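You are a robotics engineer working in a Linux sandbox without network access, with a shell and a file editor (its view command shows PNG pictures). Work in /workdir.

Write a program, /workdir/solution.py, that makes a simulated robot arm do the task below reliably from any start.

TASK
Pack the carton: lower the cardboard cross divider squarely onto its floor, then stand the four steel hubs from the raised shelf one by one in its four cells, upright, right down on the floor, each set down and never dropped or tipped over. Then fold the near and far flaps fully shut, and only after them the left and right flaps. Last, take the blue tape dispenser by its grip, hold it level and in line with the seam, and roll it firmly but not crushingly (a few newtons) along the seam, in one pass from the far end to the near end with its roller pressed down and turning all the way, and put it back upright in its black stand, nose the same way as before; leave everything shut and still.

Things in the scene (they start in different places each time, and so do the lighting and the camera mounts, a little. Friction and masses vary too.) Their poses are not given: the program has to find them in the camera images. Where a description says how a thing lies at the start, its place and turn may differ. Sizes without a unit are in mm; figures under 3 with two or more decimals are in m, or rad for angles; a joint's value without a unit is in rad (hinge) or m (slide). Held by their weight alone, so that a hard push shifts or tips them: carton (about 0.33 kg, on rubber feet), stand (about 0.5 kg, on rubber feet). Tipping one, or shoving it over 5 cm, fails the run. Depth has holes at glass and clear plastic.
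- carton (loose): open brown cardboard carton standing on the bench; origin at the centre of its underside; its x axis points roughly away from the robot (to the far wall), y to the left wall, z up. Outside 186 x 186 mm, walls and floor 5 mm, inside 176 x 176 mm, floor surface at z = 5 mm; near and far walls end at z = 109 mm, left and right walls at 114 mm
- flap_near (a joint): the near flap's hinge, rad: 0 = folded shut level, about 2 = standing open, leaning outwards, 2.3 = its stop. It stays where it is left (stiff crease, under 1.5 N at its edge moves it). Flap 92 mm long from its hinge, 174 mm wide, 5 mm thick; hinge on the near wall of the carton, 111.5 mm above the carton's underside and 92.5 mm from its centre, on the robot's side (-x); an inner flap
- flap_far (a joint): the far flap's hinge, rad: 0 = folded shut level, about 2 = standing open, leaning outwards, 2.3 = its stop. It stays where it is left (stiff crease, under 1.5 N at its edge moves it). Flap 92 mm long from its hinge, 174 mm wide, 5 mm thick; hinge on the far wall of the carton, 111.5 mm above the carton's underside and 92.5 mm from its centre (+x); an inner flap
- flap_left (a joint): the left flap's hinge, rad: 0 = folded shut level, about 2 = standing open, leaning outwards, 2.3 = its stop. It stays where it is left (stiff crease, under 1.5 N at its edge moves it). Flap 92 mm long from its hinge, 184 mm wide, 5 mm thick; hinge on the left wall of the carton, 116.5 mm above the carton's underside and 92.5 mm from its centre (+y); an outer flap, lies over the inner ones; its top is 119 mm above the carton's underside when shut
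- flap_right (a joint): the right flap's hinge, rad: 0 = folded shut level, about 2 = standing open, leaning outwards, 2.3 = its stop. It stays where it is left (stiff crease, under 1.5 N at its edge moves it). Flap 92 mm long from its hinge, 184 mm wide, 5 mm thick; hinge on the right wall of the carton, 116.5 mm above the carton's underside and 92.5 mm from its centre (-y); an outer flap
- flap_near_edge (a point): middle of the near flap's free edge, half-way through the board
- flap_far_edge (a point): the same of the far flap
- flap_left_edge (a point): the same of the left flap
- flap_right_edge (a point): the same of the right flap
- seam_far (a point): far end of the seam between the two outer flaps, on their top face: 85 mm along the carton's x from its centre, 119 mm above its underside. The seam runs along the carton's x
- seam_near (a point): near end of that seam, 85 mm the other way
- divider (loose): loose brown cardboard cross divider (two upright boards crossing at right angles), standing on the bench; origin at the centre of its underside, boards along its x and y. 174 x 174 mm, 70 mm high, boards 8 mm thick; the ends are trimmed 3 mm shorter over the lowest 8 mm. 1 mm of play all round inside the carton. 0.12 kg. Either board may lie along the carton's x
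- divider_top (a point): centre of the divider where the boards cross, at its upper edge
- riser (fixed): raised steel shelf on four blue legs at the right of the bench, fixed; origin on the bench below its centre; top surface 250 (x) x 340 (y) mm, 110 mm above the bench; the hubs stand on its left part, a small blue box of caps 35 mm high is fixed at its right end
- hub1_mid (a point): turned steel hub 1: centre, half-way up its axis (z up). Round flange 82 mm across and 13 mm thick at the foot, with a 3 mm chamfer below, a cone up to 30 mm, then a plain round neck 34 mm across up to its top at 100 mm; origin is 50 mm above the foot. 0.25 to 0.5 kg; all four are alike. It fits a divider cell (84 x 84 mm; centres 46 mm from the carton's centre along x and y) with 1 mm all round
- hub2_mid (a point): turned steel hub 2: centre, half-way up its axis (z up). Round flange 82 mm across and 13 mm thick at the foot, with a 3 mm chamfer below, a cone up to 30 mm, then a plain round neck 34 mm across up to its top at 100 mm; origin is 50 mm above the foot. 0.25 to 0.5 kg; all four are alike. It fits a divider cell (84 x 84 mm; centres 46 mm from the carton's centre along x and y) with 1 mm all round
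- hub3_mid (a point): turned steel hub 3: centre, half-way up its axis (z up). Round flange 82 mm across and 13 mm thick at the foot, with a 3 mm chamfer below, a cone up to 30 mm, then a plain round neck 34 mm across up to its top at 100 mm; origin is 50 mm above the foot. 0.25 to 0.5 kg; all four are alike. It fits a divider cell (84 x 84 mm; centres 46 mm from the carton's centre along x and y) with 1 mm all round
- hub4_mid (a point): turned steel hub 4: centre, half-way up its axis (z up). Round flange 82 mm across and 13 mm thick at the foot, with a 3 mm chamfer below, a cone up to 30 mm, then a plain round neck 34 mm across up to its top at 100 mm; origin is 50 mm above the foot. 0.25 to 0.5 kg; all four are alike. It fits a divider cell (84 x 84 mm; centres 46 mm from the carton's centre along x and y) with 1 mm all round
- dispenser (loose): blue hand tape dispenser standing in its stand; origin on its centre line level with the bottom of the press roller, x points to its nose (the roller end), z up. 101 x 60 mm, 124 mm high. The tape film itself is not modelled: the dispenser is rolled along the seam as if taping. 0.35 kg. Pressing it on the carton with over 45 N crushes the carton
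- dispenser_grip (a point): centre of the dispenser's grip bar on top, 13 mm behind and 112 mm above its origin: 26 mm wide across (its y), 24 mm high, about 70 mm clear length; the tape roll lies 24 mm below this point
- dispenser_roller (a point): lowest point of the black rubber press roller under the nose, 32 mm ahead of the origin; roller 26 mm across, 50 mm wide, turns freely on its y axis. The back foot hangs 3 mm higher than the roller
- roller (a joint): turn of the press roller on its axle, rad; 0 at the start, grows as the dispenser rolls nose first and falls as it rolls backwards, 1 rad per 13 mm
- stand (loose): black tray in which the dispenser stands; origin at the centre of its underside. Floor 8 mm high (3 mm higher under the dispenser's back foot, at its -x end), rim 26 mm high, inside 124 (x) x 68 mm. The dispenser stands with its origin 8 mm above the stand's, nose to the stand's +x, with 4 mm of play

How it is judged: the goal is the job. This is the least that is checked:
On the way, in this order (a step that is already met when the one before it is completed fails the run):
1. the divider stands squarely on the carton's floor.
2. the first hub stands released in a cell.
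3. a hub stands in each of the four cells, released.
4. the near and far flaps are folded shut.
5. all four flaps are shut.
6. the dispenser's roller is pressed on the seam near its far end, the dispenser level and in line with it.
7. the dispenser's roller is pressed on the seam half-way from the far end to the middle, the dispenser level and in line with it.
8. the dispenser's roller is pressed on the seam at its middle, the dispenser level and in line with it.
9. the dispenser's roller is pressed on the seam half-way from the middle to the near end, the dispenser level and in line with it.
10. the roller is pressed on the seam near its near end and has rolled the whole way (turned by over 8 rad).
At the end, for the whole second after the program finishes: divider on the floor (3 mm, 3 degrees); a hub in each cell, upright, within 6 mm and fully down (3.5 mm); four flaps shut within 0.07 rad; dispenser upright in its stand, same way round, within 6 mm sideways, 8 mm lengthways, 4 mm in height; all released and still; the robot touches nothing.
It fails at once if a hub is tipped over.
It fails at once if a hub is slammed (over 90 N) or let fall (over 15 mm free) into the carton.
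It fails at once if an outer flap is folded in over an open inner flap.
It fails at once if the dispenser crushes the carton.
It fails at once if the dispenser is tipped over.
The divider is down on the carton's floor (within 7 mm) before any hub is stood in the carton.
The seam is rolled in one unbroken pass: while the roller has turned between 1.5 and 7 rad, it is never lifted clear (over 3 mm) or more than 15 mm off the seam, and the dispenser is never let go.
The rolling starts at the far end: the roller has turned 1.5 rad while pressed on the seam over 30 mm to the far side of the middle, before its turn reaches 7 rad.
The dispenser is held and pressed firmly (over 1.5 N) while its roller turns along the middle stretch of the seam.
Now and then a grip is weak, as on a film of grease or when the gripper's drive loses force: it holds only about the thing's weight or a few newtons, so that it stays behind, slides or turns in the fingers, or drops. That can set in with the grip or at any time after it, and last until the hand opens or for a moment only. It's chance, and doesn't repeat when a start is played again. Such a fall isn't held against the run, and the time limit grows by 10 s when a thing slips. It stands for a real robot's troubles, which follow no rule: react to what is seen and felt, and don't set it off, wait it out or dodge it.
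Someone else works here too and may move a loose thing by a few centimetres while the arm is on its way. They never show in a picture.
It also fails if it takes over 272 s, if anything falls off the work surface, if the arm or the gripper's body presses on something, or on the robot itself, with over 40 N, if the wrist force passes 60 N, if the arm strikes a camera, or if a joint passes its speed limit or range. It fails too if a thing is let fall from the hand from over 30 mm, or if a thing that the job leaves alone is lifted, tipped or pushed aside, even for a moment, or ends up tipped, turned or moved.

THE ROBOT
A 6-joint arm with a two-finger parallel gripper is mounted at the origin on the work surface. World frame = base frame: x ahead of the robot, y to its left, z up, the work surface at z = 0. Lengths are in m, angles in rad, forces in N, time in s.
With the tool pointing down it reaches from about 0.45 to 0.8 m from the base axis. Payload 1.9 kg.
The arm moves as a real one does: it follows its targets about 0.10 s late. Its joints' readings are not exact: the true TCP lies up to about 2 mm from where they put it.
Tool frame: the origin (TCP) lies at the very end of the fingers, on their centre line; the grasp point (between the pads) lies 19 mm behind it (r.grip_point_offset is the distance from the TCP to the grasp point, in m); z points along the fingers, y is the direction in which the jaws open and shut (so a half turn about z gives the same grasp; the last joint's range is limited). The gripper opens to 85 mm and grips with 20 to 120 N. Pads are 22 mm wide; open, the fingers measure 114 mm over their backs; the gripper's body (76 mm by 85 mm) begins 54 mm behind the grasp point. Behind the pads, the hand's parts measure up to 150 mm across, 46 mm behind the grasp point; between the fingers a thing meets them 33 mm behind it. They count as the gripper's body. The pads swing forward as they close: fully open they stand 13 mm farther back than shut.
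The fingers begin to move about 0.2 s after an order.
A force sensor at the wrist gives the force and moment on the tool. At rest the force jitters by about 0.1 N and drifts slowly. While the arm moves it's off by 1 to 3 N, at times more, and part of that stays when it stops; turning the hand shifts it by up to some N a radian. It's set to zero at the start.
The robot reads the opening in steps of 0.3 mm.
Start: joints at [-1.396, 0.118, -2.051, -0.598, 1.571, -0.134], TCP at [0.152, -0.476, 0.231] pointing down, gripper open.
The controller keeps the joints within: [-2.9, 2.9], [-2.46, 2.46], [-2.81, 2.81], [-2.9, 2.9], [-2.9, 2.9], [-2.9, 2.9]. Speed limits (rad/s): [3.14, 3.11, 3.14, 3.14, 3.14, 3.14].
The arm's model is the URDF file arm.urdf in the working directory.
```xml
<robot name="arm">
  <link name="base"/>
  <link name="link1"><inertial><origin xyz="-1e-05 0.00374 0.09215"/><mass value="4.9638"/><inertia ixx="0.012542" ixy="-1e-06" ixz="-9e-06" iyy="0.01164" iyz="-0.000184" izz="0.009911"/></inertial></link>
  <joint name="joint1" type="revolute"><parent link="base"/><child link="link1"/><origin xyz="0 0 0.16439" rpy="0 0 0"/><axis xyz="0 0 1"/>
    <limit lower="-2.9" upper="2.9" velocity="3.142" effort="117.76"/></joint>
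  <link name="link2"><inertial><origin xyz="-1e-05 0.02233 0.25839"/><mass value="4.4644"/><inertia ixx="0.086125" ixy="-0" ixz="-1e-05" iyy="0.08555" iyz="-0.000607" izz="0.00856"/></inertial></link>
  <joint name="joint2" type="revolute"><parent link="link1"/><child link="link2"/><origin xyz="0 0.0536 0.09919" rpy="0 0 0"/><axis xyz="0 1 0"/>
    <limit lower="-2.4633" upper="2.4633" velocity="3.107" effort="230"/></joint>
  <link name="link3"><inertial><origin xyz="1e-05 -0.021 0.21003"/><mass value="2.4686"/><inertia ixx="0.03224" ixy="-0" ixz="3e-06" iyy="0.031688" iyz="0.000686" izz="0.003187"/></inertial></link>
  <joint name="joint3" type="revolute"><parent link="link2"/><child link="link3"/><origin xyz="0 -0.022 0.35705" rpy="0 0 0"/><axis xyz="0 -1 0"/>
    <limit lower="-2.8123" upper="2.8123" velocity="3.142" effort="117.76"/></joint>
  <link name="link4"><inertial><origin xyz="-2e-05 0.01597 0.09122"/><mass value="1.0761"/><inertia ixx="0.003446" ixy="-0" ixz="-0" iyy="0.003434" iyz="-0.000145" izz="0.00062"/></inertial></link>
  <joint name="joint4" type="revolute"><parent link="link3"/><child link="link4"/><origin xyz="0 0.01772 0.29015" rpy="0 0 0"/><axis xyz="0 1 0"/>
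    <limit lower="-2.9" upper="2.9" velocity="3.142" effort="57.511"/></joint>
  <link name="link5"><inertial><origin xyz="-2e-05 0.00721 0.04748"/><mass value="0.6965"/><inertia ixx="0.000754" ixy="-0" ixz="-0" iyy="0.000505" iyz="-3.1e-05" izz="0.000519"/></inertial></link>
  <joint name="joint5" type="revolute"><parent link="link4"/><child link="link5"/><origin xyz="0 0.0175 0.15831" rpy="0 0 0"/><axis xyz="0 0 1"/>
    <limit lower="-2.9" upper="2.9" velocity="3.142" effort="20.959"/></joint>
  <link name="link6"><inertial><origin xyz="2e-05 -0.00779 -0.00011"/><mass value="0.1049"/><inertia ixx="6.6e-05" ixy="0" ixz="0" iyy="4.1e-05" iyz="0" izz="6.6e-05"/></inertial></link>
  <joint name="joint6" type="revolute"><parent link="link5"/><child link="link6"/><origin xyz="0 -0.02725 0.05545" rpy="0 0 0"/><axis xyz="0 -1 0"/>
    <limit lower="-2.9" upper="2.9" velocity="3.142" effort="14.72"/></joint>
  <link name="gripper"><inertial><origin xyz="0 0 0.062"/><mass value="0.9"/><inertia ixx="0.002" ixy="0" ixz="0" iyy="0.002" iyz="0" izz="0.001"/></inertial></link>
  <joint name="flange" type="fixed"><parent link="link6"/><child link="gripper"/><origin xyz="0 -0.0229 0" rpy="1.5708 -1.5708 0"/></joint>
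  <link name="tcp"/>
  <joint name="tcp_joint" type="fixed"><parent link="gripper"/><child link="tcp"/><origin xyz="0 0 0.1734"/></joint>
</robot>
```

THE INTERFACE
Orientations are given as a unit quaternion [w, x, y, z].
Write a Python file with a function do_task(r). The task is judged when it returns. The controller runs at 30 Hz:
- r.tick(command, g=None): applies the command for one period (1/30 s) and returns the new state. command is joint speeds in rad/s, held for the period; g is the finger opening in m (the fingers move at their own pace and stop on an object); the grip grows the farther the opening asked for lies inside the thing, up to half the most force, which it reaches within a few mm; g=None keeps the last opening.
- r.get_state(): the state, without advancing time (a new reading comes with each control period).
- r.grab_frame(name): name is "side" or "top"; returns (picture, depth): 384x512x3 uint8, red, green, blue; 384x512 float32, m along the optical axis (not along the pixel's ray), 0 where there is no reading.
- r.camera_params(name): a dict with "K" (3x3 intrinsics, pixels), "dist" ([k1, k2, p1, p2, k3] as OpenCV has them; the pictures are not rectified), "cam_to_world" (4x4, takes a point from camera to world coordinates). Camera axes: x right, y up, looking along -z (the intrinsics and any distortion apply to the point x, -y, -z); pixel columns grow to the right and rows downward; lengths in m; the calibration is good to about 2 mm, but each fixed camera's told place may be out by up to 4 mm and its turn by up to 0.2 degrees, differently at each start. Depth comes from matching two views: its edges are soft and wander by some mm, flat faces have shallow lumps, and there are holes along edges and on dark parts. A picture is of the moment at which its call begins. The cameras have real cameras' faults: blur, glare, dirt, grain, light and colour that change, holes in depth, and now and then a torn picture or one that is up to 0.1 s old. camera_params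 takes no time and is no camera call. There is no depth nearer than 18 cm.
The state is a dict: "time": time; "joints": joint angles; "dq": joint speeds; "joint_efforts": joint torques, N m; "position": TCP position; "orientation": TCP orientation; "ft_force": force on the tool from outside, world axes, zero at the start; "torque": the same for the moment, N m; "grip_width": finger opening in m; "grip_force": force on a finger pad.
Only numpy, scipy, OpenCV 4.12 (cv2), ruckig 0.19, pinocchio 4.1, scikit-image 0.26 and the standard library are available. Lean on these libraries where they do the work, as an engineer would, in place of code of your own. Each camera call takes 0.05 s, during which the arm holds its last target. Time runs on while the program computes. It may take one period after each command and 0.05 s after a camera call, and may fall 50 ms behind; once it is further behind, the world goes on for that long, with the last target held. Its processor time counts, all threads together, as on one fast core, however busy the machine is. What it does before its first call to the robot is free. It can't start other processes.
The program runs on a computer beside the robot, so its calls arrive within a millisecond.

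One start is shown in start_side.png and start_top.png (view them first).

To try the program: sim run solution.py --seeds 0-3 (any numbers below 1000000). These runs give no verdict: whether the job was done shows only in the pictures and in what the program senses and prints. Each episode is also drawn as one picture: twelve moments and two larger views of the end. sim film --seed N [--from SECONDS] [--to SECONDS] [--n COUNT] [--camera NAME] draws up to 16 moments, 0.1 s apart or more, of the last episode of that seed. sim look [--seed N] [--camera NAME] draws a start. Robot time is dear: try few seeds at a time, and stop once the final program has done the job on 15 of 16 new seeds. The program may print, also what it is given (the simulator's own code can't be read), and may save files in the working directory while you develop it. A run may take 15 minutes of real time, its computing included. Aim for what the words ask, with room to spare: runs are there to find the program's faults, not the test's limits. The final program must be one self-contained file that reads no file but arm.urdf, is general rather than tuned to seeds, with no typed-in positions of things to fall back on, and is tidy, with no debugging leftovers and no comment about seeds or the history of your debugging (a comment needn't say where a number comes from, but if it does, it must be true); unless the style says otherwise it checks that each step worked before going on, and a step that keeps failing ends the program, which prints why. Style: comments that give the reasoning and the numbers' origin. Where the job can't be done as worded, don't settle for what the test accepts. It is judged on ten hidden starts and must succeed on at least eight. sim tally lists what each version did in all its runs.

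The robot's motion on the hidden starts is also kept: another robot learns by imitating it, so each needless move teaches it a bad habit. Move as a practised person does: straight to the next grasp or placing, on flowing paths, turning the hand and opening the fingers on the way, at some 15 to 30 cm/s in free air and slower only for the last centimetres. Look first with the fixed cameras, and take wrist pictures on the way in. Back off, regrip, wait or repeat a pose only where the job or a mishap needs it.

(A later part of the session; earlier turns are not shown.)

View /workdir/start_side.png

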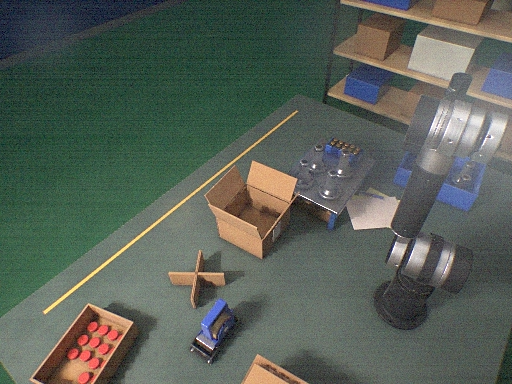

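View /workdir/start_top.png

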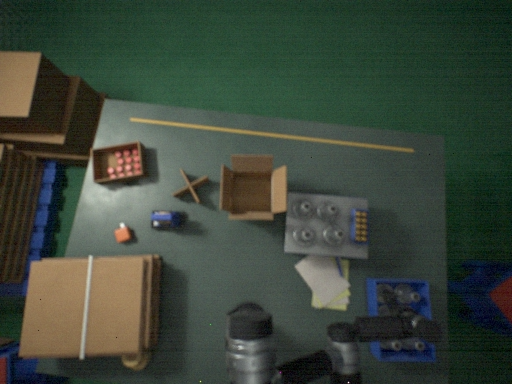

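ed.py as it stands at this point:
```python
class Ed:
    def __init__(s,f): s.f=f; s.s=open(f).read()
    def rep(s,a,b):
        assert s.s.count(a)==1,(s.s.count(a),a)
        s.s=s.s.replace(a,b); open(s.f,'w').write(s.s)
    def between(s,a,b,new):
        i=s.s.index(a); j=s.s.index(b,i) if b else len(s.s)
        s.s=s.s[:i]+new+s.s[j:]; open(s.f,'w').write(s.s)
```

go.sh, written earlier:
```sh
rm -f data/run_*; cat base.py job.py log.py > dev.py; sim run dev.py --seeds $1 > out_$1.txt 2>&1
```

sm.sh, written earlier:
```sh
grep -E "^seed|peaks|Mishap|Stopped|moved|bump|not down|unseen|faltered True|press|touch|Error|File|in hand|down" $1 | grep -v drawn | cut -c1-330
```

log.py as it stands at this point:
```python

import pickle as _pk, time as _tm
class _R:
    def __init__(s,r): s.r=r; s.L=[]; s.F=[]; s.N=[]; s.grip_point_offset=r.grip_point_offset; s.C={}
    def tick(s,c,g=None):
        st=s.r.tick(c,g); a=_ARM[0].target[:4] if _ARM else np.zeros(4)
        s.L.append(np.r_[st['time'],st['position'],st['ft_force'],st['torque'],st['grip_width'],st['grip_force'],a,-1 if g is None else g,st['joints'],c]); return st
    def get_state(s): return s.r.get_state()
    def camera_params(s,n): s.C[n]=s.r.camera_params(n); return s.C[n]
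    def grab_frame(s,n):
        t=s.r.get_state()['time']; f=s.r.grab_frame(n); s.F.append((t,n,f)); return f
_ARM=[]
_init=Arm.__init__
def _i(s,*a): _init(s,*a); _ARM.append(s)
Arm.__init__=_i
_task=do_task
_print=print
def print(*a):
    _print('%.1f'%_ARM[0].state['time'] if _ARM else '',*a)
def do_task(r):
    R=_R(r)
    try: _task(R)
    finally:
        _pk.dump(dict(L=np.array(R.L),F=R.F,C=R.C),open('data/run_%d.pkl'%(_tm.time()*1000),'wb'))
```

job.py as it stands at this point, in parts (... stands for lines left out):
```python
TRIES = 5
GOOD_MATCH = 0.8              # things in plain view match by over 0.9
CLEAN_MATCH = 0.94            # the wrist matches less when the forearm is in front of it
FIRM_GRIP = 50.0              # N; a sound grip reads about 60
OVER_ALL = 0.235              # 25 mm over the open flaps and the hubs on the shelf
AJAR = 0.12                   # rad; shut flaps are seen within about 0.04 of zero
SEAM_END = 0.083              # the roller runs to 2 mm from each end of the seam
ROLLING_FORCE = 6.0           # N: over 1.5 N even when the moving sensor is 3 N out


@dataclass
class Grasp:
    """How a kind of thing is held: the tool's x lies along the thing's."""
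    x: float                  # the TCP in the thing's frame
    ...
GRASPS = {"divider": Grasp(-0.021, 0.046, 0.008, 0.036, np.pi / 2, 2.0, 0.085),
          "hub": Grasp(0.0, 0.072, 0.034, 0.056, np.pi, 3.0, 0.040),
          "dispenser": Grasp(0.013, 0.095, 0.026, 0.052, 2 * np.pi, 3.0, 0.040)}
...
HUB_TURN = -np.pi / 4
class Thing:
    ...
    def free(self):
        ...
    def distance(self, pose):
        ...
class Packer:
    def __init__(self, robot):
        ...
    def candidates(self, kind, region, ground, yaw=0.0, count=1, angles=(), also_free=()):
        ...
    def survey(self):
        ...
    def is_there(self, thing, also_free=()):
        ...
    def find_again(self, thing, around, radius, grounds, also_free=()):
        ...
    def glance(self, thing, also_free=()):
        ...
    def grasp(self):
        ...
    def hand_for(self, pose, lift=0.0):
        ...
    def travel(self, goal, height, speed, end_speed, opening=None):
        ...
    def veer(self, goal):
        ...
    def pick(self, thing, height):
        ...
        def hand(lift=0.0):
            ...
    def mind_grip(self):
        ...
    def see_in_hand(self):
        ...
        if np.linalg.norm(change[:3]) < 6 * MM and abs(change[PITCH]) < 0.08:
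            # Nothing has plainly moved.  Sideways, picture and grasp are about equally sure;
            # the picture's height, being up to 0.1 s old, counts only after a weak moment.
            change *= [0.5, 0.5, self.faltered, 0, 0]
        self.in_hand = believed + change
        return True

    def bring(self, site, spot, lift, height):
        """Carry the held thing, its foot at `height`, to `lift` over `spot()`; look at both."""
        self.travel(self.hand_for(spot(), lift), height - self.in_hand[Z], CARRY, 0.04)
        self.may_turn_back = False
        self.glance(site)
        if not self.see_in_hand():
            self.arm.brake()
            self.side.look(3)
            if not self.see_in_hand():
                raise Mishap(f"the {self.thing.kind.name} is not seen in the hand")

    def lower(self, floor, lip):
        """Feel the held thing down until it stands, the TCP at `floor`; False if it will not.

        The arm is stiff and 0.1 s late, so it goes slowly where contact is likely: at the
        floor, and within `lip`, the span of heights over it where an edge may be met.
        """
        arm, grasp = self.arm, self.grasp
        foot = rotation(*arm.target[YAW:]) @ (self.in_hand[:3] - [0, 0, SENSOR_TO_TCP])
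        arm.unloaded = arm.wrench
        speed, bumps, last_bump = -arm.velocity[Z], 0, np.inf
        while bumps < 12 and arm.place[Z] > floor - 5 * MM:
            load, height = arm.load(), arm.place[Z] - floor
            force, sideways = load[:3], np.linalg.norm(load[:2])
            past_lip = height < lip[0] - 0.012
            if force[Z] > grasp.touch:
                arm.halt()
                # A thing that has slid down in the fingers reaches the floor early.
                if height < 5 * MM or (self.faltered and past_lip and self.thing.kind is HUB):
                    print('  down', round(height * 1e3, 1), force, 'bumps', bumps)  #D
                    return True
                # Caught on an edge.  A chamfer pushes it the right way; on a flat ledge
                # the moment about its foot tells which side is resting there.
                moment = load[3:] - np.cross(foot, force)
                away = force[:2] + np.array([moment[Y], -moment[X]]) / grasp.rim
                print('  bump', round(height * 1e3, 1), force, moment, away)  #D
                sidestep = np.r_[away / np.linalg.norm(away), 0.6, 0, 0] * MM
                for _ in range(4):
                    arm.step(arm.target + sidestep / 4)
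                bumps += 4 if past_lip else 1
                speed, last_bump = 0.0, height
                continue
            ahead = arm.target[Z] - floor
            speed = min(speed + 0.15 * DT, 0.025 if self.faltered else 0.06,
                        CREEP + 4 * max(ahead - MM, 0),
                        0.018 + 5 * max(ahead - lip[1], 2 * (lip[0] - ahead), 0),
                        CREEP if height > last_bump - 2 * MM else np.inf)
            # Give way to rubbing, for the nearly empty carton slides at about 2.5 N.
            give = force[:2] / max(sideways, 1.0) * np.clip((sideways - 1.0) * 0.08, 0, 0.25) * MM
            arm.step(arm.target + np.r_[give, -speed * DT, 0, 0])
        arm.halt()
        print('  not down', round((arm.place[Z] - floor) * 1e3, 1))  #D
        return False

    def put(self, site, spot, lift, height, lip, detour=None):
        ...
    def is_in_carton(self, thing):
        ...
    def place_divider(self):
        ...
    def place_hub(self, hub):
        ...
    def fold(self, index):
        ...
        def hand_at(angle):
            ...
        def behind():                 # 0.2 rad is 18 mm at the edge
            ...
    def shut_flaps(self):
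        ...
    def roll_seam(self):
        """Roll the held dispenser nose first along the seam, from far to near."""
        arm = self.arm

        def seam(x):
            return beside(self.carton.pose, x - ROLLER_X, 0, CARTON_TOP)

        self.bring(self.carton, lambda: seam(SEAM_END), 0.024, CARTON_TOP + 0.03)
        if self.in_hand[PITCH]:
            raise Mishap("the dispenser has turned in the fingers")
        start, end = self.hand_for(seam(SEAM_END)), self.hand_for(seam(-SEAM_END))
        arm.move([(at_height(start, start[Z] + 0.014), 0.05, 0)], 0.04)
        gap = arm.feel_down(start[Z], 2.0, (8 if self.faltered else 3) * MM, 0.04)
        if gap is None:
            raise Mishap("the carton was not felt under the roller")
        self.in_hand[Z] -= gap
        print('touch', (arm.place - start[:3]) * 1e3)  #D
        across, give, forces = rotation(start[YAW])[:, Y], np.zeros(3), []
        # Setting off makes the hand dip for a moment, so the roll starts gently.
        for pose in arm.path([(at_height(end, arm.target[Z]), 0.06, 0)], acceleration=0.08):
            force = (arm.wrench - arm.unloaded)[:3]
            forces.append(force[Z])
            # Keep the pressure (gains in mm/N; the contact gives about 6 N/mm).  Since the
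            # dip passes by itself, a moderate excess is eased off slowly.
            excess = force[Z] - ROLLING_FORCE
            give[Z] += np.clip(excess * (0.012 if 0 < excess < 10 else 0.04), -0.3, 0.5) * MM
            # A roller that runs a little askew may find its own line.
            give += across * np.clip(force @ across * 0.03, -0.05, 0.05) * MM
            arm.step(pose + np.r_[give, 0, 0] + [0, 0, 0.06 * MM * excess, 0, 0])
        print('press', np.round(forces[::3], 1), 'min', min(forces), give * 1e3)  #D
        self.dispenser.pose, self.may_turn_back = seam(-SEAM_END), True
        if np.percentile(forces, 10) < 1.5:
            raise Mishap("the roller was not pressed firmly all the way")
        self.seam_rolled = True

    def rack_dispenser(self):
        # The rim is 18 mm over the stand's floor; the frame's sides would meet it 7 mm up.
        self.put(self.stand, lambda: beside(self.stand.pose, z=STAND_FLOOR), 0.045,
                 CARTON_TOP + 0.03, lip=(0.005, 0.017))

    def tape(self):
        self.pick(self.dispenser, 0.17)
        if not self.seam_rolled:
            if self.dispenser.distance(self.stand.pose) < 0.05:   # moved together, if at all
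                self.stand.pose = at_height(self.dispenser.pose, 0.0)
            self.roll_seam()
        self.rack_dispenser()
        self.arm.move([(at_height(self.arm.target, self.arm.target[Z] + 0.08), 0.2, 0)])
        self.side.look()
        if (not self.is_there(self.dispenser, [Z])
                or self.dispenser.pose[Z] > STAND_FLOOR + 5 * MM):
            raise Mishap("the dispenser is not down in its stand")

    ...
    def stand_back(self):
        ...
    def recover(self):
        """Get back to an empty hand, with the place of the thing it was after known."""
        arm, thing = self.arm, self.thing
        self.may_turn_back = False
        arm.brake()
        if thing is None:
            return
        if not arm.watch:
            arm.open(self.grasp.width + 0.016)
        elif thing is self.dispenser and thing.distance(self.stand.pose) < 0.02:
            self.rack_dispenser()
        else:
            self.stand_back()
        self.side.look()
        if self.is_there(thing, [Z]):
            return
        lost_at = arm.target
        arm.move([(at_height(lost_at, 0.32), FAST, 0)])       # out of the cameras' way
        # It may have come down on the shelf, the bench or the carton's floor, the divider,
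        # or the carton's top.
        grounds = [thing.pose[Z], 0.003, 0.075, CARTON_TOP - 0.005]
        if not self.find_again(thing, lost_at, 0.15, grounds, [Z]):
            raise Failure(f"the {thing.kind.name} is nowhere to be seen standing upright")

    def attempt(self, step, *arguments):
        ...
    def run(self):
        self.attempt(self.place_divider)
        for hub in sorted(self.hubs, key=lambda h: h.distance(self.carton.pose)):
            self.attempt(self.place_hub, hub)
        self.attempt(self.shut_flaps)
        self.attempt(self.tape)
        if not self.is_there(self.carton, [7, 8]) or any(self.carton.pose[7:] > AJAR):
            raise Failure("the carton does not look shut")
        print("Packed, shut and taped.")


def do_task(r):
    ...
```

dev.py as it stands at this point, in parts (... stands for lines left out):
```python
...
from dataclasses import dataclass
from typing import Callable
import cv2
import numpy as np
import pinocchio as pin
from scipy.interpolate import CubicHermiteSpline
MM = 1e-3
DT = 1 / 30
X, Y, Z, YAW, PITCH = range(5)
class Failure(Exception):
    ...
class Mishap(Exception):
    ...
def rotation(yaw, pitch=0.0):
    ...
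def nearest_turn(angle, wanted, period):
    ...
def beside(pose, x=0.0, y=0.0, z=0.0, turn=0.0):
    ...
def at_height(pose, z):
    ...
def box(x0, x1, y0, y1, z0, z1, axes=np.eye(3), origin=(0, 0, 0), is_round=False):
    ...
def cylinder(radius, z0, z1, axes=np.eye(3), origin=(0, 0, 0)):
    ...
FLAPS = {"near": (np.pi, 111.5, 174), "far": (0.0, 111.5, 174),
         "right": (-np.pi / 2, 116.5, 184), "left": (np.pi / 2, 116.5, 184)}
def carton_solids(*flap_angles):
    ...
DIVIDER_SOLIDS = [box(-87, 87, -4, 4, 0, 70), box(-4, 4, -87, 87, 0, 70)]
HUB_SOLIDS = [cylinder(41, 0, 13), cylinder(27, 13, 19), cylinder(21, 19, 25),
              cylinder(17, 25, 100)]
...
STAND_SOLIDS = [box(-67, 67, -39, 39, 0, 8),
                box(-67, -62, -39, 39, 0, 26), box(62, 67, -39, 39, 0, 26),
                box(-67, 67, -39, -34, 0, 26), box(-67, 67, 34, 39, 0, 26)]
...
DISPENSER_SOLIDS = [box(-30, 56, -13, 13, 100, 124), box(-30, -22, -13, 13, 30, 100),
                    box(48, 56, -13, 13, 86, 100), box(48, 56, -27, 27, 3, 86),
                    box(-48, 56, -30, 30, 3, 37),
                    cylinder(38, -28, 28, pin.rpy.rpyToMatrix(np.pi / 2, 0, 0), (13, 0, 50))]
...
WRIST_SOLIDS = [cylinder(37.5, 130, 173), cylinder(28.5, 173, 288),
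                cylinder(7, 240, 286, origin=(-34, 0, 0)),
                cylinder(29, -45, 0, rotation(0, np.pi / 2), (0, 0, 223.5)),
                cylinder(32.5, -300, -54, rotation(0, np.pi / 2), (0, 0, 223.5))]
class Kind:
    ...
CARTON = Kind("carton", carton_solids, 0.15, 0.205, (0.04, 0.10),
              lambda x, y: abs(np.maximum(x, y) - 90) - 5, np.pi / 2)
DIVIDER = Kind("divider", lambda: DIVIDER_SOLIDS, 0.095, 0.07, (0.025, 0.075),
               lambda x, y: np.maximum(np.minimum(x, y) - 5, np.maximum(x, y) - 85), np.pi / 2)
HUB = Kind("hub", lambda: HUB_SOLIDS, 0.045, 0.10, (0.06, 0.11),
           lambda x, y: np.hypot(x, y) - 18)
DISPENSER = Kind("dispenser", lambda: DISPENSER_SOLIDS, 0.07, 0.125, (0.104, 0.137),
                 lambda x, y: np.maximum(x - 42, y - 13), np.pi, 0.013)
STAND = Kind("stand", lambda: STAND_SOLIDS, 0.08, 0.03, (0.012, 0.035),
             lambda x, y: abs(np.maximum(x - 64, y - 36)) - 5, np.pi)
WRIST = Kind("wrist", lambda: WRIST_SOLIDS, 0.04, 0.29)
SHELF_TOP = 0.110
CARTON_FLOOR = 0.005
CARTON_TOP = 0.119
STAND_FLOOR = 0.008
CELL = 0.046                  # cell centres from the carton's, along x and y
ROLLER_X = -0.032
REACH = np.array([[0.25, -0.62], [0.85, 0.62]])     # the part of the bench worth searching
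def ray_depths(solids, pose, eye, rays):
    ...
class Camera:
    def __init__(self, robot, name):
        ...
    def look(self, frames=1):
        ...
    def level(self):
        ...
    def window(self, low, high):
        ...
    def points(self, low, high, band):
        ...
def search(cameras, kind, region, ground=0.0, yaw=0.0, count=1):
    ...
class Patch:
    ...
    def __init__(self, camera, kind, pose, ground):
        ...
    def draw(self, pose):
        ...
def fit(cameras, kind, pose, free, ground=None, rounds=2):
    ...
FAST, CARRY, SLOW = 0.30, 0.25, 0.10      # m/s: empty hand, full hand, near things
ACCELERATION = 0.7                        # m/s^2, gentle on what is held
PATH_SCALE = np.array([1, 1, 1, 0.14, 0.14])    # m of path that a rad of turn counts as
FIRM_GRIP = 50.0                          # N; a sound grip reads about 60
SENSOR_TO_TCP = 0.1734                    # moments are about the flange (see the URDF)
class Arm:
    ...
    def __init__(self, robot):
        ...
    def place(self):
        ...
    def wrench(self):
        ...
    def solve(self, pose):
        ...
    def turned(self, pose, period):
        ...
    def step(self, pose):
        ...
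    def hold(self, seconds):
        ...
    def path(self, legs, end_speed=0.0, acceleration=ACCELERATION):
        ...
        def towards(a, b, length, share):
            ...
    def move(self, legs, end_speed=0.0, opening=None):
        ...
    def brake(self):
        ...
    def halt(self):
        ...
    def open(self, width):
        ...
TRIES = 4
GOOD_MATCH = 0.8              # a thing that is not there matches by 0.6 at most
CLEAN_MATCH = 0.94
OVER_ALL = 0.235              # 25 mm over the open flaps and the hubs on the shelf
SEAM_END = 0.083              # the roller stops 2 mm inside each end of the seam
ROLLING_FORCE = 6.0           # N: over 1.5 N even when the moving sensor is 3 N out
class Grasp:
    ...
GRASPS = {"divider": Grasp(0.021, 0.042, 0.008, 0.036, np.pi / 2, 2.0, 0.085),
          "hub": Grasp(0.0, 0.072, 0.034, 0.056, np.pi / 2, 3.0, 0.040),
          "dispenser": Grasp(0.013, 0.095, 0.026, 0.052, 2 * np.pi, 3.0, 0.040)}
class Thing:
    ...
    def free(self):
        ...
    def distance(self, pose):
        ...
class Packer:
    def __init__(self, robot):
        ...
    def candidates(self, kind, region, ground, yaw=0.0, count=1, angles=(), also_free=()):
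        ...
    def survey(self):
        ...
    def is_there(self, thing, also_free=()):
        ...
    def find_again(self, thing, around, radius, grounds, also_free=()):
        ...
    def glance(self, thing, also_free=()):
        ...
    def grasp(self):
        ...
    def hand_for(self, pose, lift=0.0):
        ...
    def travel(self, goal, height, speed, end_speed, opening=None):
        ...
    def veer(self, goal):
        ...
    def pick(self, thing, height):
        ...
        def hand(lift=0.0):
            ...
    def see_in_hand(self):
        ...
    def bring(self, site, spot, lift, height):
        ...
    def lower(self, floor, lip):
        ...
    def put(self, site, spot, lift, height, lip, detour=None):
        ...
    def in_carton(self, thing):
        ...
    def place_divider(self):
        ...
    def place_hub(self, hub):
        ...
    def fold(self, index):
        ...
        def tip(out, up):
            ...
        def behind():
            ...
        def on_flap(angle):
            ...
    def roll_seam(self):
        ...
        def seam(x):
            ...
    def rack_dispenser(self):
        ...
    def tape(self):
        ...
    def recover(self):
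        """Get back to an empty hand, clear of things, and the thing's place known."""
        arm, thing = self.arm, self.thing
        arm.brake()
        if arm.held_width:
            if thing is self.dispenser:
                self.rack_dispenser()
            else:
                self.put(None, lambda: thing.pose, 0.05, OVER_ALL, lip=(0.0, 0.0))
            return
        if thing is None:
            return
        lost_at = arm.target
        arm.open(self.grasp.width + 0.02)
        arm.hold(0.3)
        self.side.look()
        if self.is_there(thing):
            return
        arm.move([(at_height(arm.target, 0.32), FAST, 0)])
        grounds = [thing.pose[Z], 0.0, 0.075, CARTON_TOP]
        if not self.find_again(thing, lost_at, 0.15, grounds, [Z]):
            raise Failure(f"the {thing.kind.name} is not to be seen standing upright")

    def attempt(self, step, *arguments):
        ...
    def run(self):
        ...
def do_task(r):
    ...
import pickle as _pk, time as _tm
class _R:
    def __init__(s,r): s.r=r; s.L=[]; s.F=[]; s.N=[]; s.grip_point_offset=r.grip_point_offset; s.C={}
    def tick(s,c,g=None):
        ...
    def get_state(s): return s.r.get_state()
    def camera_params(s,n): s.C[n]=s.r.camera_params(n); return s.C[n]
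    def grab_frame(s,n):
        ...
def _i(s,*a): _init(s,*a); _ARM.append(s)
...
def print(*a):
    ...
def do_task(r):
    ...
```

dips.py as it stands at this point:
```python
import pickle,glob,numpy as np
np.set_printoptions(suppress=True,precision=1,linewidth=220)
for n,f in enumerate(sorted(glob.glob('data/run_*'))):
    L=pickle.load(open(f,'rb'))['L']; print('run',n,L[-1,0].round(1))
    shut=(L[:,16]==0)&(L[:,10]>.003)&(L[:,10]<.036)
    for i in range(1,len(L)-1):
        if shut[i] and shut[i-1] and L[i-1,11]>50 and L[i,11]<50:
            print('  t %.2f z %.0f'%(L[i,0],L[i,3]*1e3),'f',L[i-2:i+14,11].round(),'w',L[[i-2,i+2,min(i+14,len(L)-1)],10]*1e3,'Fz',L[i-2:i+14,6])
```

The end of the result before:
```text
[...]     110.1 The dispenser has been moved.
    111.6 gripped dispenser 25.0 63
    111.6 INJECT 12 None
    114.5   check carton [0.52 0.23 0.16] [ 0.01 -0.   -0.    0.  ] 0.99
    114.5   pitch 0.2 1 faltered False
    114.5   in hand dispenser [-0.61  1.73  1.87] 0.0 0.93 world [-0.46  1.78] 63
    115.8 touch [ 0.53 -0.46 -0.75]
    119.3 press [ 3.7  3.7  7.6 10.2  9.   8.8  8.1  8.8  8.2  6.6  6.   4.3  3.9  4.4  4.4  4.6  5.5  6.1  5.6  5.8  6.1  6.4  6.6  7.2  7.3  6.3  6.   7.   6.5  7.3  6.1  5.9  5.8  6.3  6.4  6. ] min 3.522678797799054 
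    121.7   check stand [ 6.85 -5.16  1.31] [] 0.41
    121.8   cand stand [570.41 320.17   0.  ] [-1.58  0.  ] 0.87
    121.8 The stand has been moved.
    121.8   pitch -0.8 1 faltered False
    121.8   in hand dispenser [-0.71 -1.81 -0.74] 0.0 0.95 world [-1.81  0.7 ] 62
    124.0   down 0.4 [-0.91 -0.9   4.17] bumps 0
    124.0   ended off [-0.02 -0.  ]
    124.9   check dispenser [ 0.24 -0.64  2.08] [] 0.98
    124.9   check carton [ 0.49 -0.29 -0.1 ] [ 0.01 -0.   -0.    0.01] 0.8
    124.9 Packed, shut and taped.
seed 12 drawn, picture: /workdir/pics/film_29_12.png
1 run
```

```bash
cd /workdir; python3 - <<'E'
from ed import Ed
b=Ed('base.py'); j=Ed('job.py'); l=Ed('log.py')
l.rep('s.F.append((t,n,f))','s.F.append((t,n,(None,f[1] if len(s.F)<60 else None)))')
j.rep('''            if force[Z] > grasp.touch:
                arm.halt()
                # A thing that has slid down in the fingers reaches the floor early.
                if height < 5 * MM or (self.faltered and past_lip and self.thing.kind is HUB):
''','''            # A hub that has slid down in the fingers reaches the floor early.
            at_floor = height < 5 * MM or (self.faltered and past_lip and self.thing.kind is HUB)
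            if force[Z] > (FLOOR_FORCE if at_floor else grasp.touch):
                arm.halt()
                if at_floor:
''')
j.rep('''ROLLING_FORCE =''','''FLOOR_FORCE = 4.5             # N; more than rubbing on a wall gives
ROLLING_FORCE =''')
j.rep("if self.is_there(thing, [Z]):\n            return\n        lost_at","if self.is_there(thing):\n            return\n        lost_at")
j.between('        if not self.is_there(self.carton, [7, 8])','        print("Packed','')
j.rep('''    def bring(self, site, spot, lift, height):''','''    def bring(self, site, spot, lift, height, also_free=()):''')
j.rep('''        self.glance(site)
''','''        self.glance(site, also_free)
''')
j.rep('''0.024, CARTON_TOP + 0.03)
''','''0.024, CARTON_TOP + 0.03, [7, 8])
        if any(self.carton.pose[7:] > AJAR):
            raise Mishap("a flap has come open again")
''')
j.rep('''    def tape(self):
''','''    def tape(self):
        self.shut_flaps()             # only does anything if one has been seen open again
''')
E
cat > sp.py <<'E'
import pickle,glob,numpy as np,cv2,sys
L=pickle.load(open(sorted(glob.glob('data/run_*'))[int(sys.argv[1])],'rb'))['L']
t=L[:,0]; v=np.r_[0,np.linalg.norm(np.diff(L[:,1:4],axis=0),axis=1)/np.diff(t)]
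im=np.full((1200,1800,3),255,np.uint8)
for k in range(3):
    o=390+400*k
    for g in (0,.1,.2,.3): cv2.line(im,(0,int(o-g*1100)),(1800,int(o-g*1100)),(200,)*3)
    for s in range(30): cv2.putText(im,str(30*k+s),(s*60,o+10),0,.35,(0,0,0))
    for y,c in((v,(0,0,255)),(L[:,3],(255,0,0)),(L[:,10],(0,160,0)),(np.linalg.norm(L[:,4:7],axis=1)/200,(0,0,0))):
        cv2.polylines(im,[np.int32(np.c_[(t-30*k)*60,o-y*1100])],False,c,1,cv2.LINE_AA)
cv2.imwrite('o.png',im)
E
sh go.sh 13-16; sh sm.sh out_13-16.txt | grep -v "in hand"; grep -h "flap [0-3]\|Packed" out_13-16.txt; python3 dips.py; python3 sp.py 0
```

View /workdir/o.png

```text
seed 13: ran (88.53 s, 0.33 s of it while the program computed)
  peaks (forces smoothed over 0.04 s; joint_speed as a share of its limit): {'wrist_N': 14.73, 'joint_speed': 0.49}; upsets: ['divider was moved 32 mm at 3.2 s']
    4.4 The divider has been moved.
    9.8   bump 100.0 [-0.18  1.22  3.4 ] [-0.26  0.04 -0.03] [0.25 4.27]
    10.8   bump 94.7 [-2.49  0.25  3.62] [-0.12 -0.35 -0.03] [-6.66  1.65]
    13.6   down 0.0 [-6.03  0.58 10.01] bumps 2
    21.9   bump 66.9 [-1.68  1.23  5.94] [-0.21  0.01 -0.07] [-1.5   6.56]
    22.1   bump 66.3 [-1.52  1.76  8.87] [-0.35  0.04 -0.06] [-0.56 10.46]
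    24.4   down 0.5 [-0.47 -2.13  4.51] bumps 2
    32.6   bump 67.2 [-1.53  0.44  4.29] [-0.05 -0.16  0.  ] [-5.56  1.81]
    32.8   bump 66.9 [-2.51 -0.6   4.77] [-0.01 -0.24 -0.04] [-8.58 -0.3 ]
    35.0   down 0.8 [-0.56 -1.43  5.  ] bumps 2
    45.2   down 0.3 [-1.96  0.5   4.95] bumps 0
    55.2   down 0.6 [-2.42 -0.28  7.85] bumps 0
    78.9 touch [ 0.44  0.02 -0.68]
    82.5 press [ 3.2  3.3  7.5 10.2  9.1  8.7  8.5  8.   8.6  7.7  6.6  4.9  4.2  4.   4.7  4.   5.   5.3  6.3  6.2  6.   5.8  7.2  5.7  6.6  6.2  7.1  6.8  7.   6.8  6.7  6.5  6.1  6.   6.7  6.4] min 3.1004156935601697 [ 0.05  0.67 -0.73]
    86.2   down 0.4 [-1.88 -1.12  5.32] bumps 0
seed 14: ran (87.99 s, 0.36 s of it while the program computed)
  peaks (forces smoothed over 0.04 s; joint_speed as a share of its limit): {'wrist_N': 14.25, 'joint_speed': 0.68}
    10.5   bump 95.5 [-1.66  1.31  2.99] [ 0.03 -0.23  0.01] [-4.38  1.  ]
    10.7   bump 95.0 [-1.63  0.51  2.94] [ 0.02 -0.25  0.01] [-4.52  0.31]
    13.5   down -0.0 [-4.35  0.39  8.39] bumps 2
    23.0   down 0.4 [-2.18 -0.11  6.87] bumps 0
    31.0   bump 67.2 [-1.48  0.48  4.17] [-0.07 -0.2   0.01] [-6.52  2.25]
    31.2   bump 67.0 [-1.31 -0.35  4.95] [ 0.01 -0.16 -0.01] [-5.23 -0.56]
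    33.5   down 0.6 [-2.45 -0.1   8.01] bumps 2
    43.4   down 0.3 [-1.17 -0.68  5.25] bumps 0
    53.1   down 0.6 [-1.79 -0.33  6.14] bumps 0
    78.1 touch [ 0.57 -0.02 -0.76]
    81.6 press [ 4.   3.9  7.5 10.2  9.2  8.5  8.4  8.3  7.7  7.2  5.7  5.1  3.9  4.2  3.9  5.2  4.6  5.8  5.6  5.7  6.   7.   6.9  6.9  7.   6.4  6.3  6.5  7.5  6.5  5.9  5.6  6.4  6.5  6.1  6.3] min 3.68872413387619 [-0.04  0.34 -0.65]
    85.7   down 0.4 [-2.73 -0.96  6.12] bumps 0
seed 15: ran (88.06 s, 0.29 s of it while the program computed)
  peaks (forces smoothed over 0.04 s; joint_speed as a share of its limit): {'wrist_N': 15.13, 'joint_speed': 0.68}
    10.5   bump 94.9 [-1.64  0.34  3.25] [ 0.   -0.25  0.01] [-4.58  0.29]
    13.3   down -0.0 [-5.48  0.63 10.32] bumps 1
    23.2   down 0.7 [-3.56 -0.97  6.97] bumps 0
    31.6   bump 67.3 [-1.81  0.38  4.88] [-0.03 -0.17 -0.01] [-6.05  1.24]
    31.7   bump 67.1 [-1.8  -0.39  4.92] [ 0.01 -0.21 -0.01] [-7.09 -0.61]
    34.0   down 0.8 [-0.97 -0.94  5.44] bumps 2
    44.3   down 0.2 [-0.95 -1.18  5.01] bumps 0
    54.4   down 0.5 [-1.27 -1.04  5.46] bumps 0
    78.5 touch [ 0.61 -0.21 -0.73]
    82.1 press [ 4.2  4.2  6.8 10.5  8.5  8.7  8.7  8.6  7.4  5.8  4.3  3.3  4.7  5.7  5.4  5.1  5.5  5.4  5.7  7.   5.5  7.3  7.4  5.8  6.6  6.4  6.5  6.6  6.4  5.8  6.4  6.5  5.9  6.5  6.1  6.2] min 3.2640917755873904 [-0.12 -0.95 -0.62]
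    85.7   down 0.3 [-3.44 -0.39  6.31] bumps 0
seed 16: ran (86.03 s, 0.33 s of it while the program computed)
  peaks (forces smoothed over 0.04 s; joint_speed as a share of its limit): {'wrist_N': 14.65, 'joint_speed': 0.45}; upsets: ['divider was moved 20 mm at 3.7 s']
    4.8 The divider has been moved.
    12.8   down 0.1 [-3.   -0.05  6.63] bumps 0
    22.4   down 0.5 [-0.68 -1.09  4.95] bumps 0
    32.1   down 0.6 [-2.26 -0.82  7.71] bumps 0
    42.1   down 0.1 [-4.44 -1.12  7.98] bumps 0
    52.0   down 0.6 [-2.21 -0.02  7.3 ] bumps 0
    76.4 touch [ 0.46 -0.   -0.68]
    79.9 press [ 3.2  3.4  7.7 10.6  9.1  8.7  8.8  8.   7.5  6.   4.6  4.4  5.1  4.5  4.5  6.   5.3  4.4  5.6  6.4  6.6  7.4  7.2  7.2  6.6  6.7  6.8  6.7  7.3  6.8  6.5  6.6  6.8  6.   6.3  5.9] min 3.169616347330341 [ 0.02  0.55 -0.66]
    83.7   down 0.3 [-2.31 -1.05  4.96] bumps 0
    59.6 flap 0 0.3 [-8.43 -0.02 12.91]
    63.8 flap 1 0.4 [-6.88 -1.3   9.48]
    68.3 flap 2 0.5 [-8.79  0.04 12.2 ]
    72.8 flap 3 0.5 [-8.38 -1.26 11.43]
    87.2 Packed, shut and taped.
    57.5 flap 0 0.3 [-8.11  0.24 12.66]
    62.0 flap 1 0.4 [-6.68  0.67  9.17]
    66.4 flap 2 0.5 [-8.48  1.74 11.65]
    70.7 flap 3 0.5 [-8.42  0.1  11.74]
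    86.6 Packed, shut and taped.
    58.8 flap 0 0.4 [-6.16  0.55 10.38]
    62.9 flap 1 0.4 [-7.23 -0.56  9.88]
    67.4 flap 2 0.5 [-9.35  0.62 13.14]
    71.5 flap 3 0.5 [-8.99 -0.86 12.31]
    86.7 Packed, shut and taped.
    56.8 flap 0 0.3 [-8.29  0.52 12.93]
    61.3 flap 1 0.4 [-6.43 -0.46  9.18]
    65.8 flap 2 0.5 [-9.13  0.38 12.25]
    70.1 flap 3 0.5 [-8.97 -0.98 11.85]
    84.7 Packed, shut and taped.
run 0 86.7
run 1 86.6
run 2 84.7
run 3 87.2
```

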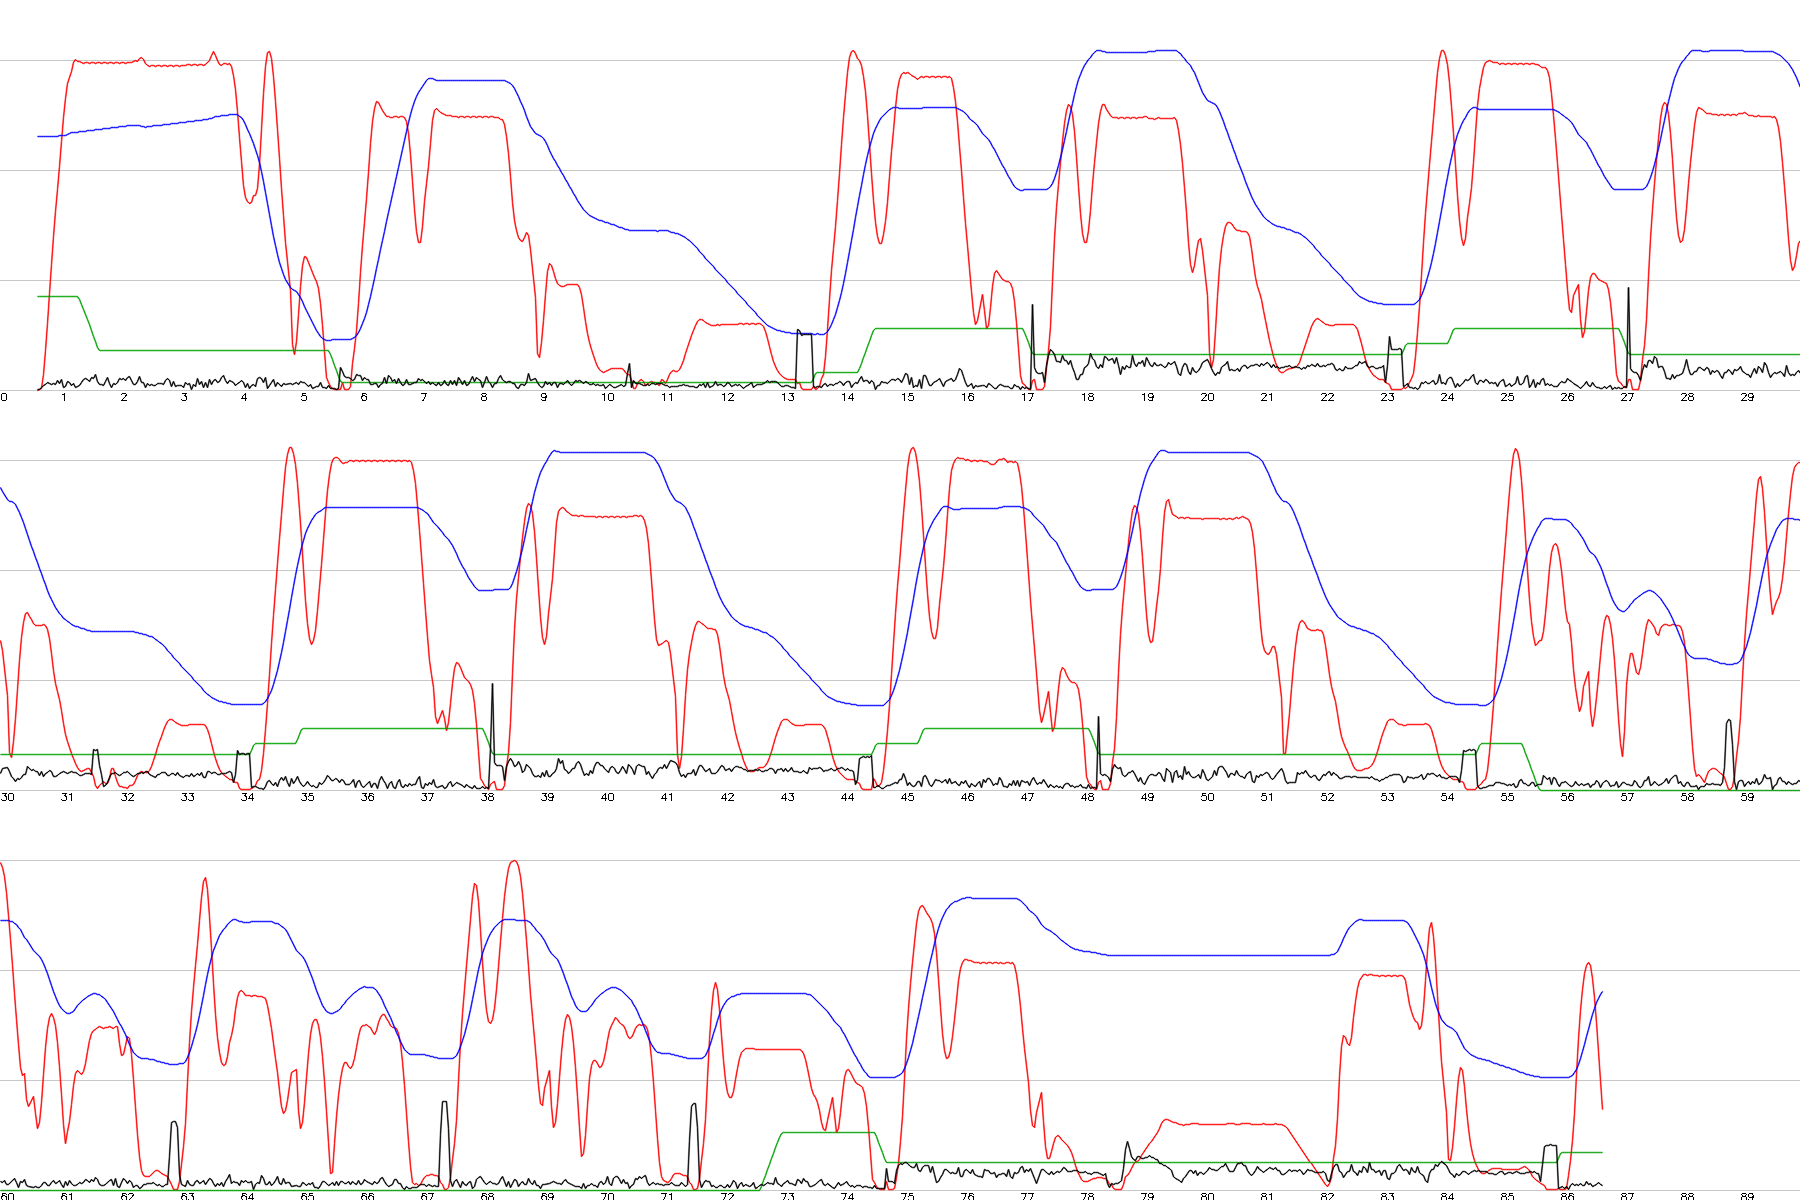

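```bash
cd /workdir; grep -E "^seed.*ran|in hand|ended" out_13-16.txt | cut -c1-110; grep -E "^seed.*ran|wrist \[" out_13-16.txt | head -19 | cut -c1-80
```

```text
seed 13: ran (88.53 s, 0.33 s of it while the program computed)
    8.4   in hand divider [-0.66 -3.45  3.16] 0.0 0.94 world [-3.4   0.89] 58
    13.6   ended off [-0.51  1.74]
    20.3   in hand hub [-0.1  -0.73 -0.77] 0.0 1.0 world [-0.62 -0.4 ] 60
    24.4   ended off [-0.48  1.9 ]
    31.1   in hand hub [ 1.39 -1.79 -1.59] 0.0 1.0 world [-0.44 -2.23] 60
    35.0   ended off [-1.14  0.32]
    42.1   in hand hub [ 2.31  1.39 -0.97] 0.0 1.0 world [ 2.57 -0.84] 60
    45.2   ended off [0.   0.01]
    52.0   in hand hub [ 0.4  -1.03 -2.09] 0.0 1.0 world [-0.51 -0.98] 60
    55.2   ended off [-0.02 -0.04]
    77.7   in hand dispenser [-0.22  0.65  0.92] 0.0 0.96 world [-0.17  0.66] 62
    84.5   in hand dispenser [ 0.02 -0.43 -1.1 ] 0.0 0.92 world [-0.43 -0.01] 62
    86.2   ended off [0. 0.]
seed 14: ran (87.99 s, 0.36 s of it while the program computed)
    8.9   in hand divider [-1.71 -1.78  5.2 ] 0.0 0.93 world [-1.94  1.52] 58
    13.5   ended off [-1.97  0.29]
    19.9   in hand hub [-2.06  1.53  1.2 ] 0.0 1.0 world [-0.63  2.49] 60
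    23.0   ended off [-0.01 -0.01]
    29.5   in hand hub [-1.09  0.3   0.51] 0.0 1.0 world [-0.66  0.91] 60
    33.5   ended off [-1.95  0.2 ]
    40.3   in hand hub [-2.54 -0.43 -1.04] 0.0 1.0 world [-2.24  1.27] 61
    43.4   ended off [ 0.02 -0.02]
    50.0   in hand hub [ 0.05 -0.38 -0.95] 0.0 1.0 world [-0.2  -0.33] 60
    53.1   ended off [-0.   -0.02]
    76.8   in hand dispenser [1.49 1.71 2.87] 0.0 0.91 world [1.3  1.86] 62
    83.9   in hand dispenser [-1.76 -1.34 -0.79] 0.0 0.9 world [-1.36  1.74] 62
    85.7   ended off [-0.03 -0.01]
seed 15: ran (88.06 s, 0.29 s of it while the program computed)
    8.8   in hand divider [-1.41 -2.97  3.04] 0.0 0.93 world [-2.76  1.78] 58
    13.3   ended off [-1.    0.06]
    20.0   in hand hub [ 3.03 -0.7  -1.16] 0.0 1.0 world [ 1.31 -2.83] 60
    23.2   ended off [-0.25 -0.16]
    30.0   in hand hub [ 2.5  -0.69 -1.92] 0.0 1.0 world [ 0.98 -2.4 ] 60
    34.0   ended off [-1.83  0.17]
    41.2   in hand hub [ 0.96 -0.15 -2.27] 0.0 1.0 world [ 0.47 -0.85] 61
    44.3   ended off [ 0.   -0.01]
    51.3   in hand hub [-1.34  0.16  0.49] 0.0 1.0 world [-0.7   1.15] 60
    54.4   ended off [ 0.   -0.03]
    77.3   in hand dispenser [1.89 2.37 2.08] 0.0 0.93 world [2.2  2.08] 62
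    84.0   in hand dispenser [-1.72 -1.26 -0.27] 0.0 0.93 world [-1.54  1.48] 62
    85.7   ended off [-0.04  0.01]
seed 16: ran (86.03 s, 0.33 s of it while the program computed)
    9.2   in hand divider [-0.47 -1.99  1.49] 0.0 0.95 world [-1.97  0.54] 58
    12.8   ended off [-0.   -0.02]
    19.3   in hand hub [ 1.9  -1.64 -3.  ] 0.0 0.99 world [ 0.1  -2.51] 61
    22.4   ended off [-0.07  0.  ]
    29.0   in hand hub [ 0.59 -0.35 -0.48] 0.0 1.0 world [ 0.14 -0.67] 60
    32.1   ended off [ 0.01 -0.03]
    39.0   in hand hub [ 0.94 -0.37 -0.73] 0.0 1.0 world [ 0.37 -0.94] 61
    42.1   ended off [0.05 0.01]
    48.9   in hand hub [-0.46 -2.4  -1.67] 0.0 1.0 world [-2.07 -1.29] 60
    52.0   ended off [ 0.   -0.02]
    75.2   in hand dispenser [ 1.42 -0.49  0.28] 0.0 0.93 world [ 1.4  -0.54] 62
    82.0   in hand dispenser [-1.52  0.39 -1.51] 0.0 0.93 world [0.03 1.57] 62
    83.7   ended off [-0.09  0.04]
seed 13: ran (88.53 s, 0.33 s of it while the program computed)
    4.3   wrist [-1.34 -0.04  0.07] 0.97
    8.4   wrist [-0.53 -0.06  1.98] 0.97
    16.6   wrist [-0.95 -0.93  1.4 ] 0.96
    20.3   wrist [0.19 0.13 1.08] 0.97
    27.4   wrist [ 0.19 -1.96  1.81] 0.9
    31.1   wrist [-1.17 -0.62  2.3 ] 0.96
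    38.3   wrist [ 0.34 -0.74  2.11] 0.85
    42.1   wrist [-0.61 -0.3   1.57] 0.98
    48.3   wrist [ 0.9  -1.86  2.59] 0.82
    52.0   wrist [0.01 0.24 1.61] 0.97
    57.2   wrist [0.79 0.35 1.52] 0.98
    61.3   wrist [-0.54  0.63  0.99] 0.99
    65.8   wrist [0.64 0.66 2.63] 0.98
    70.1   wrist [-0.33  0.34  1.6 ] 0.97
    74.2   wrist [-0.72  0.22  1.5 ] 0.99
    77.7   wrist [-0.53  1.02  0.62] 0.99
    84.5   wrist [-2.18 -0.16  1.22] 0.98
seed 14: ran (87.99 s, 0.36 s of it while the program computed)
```

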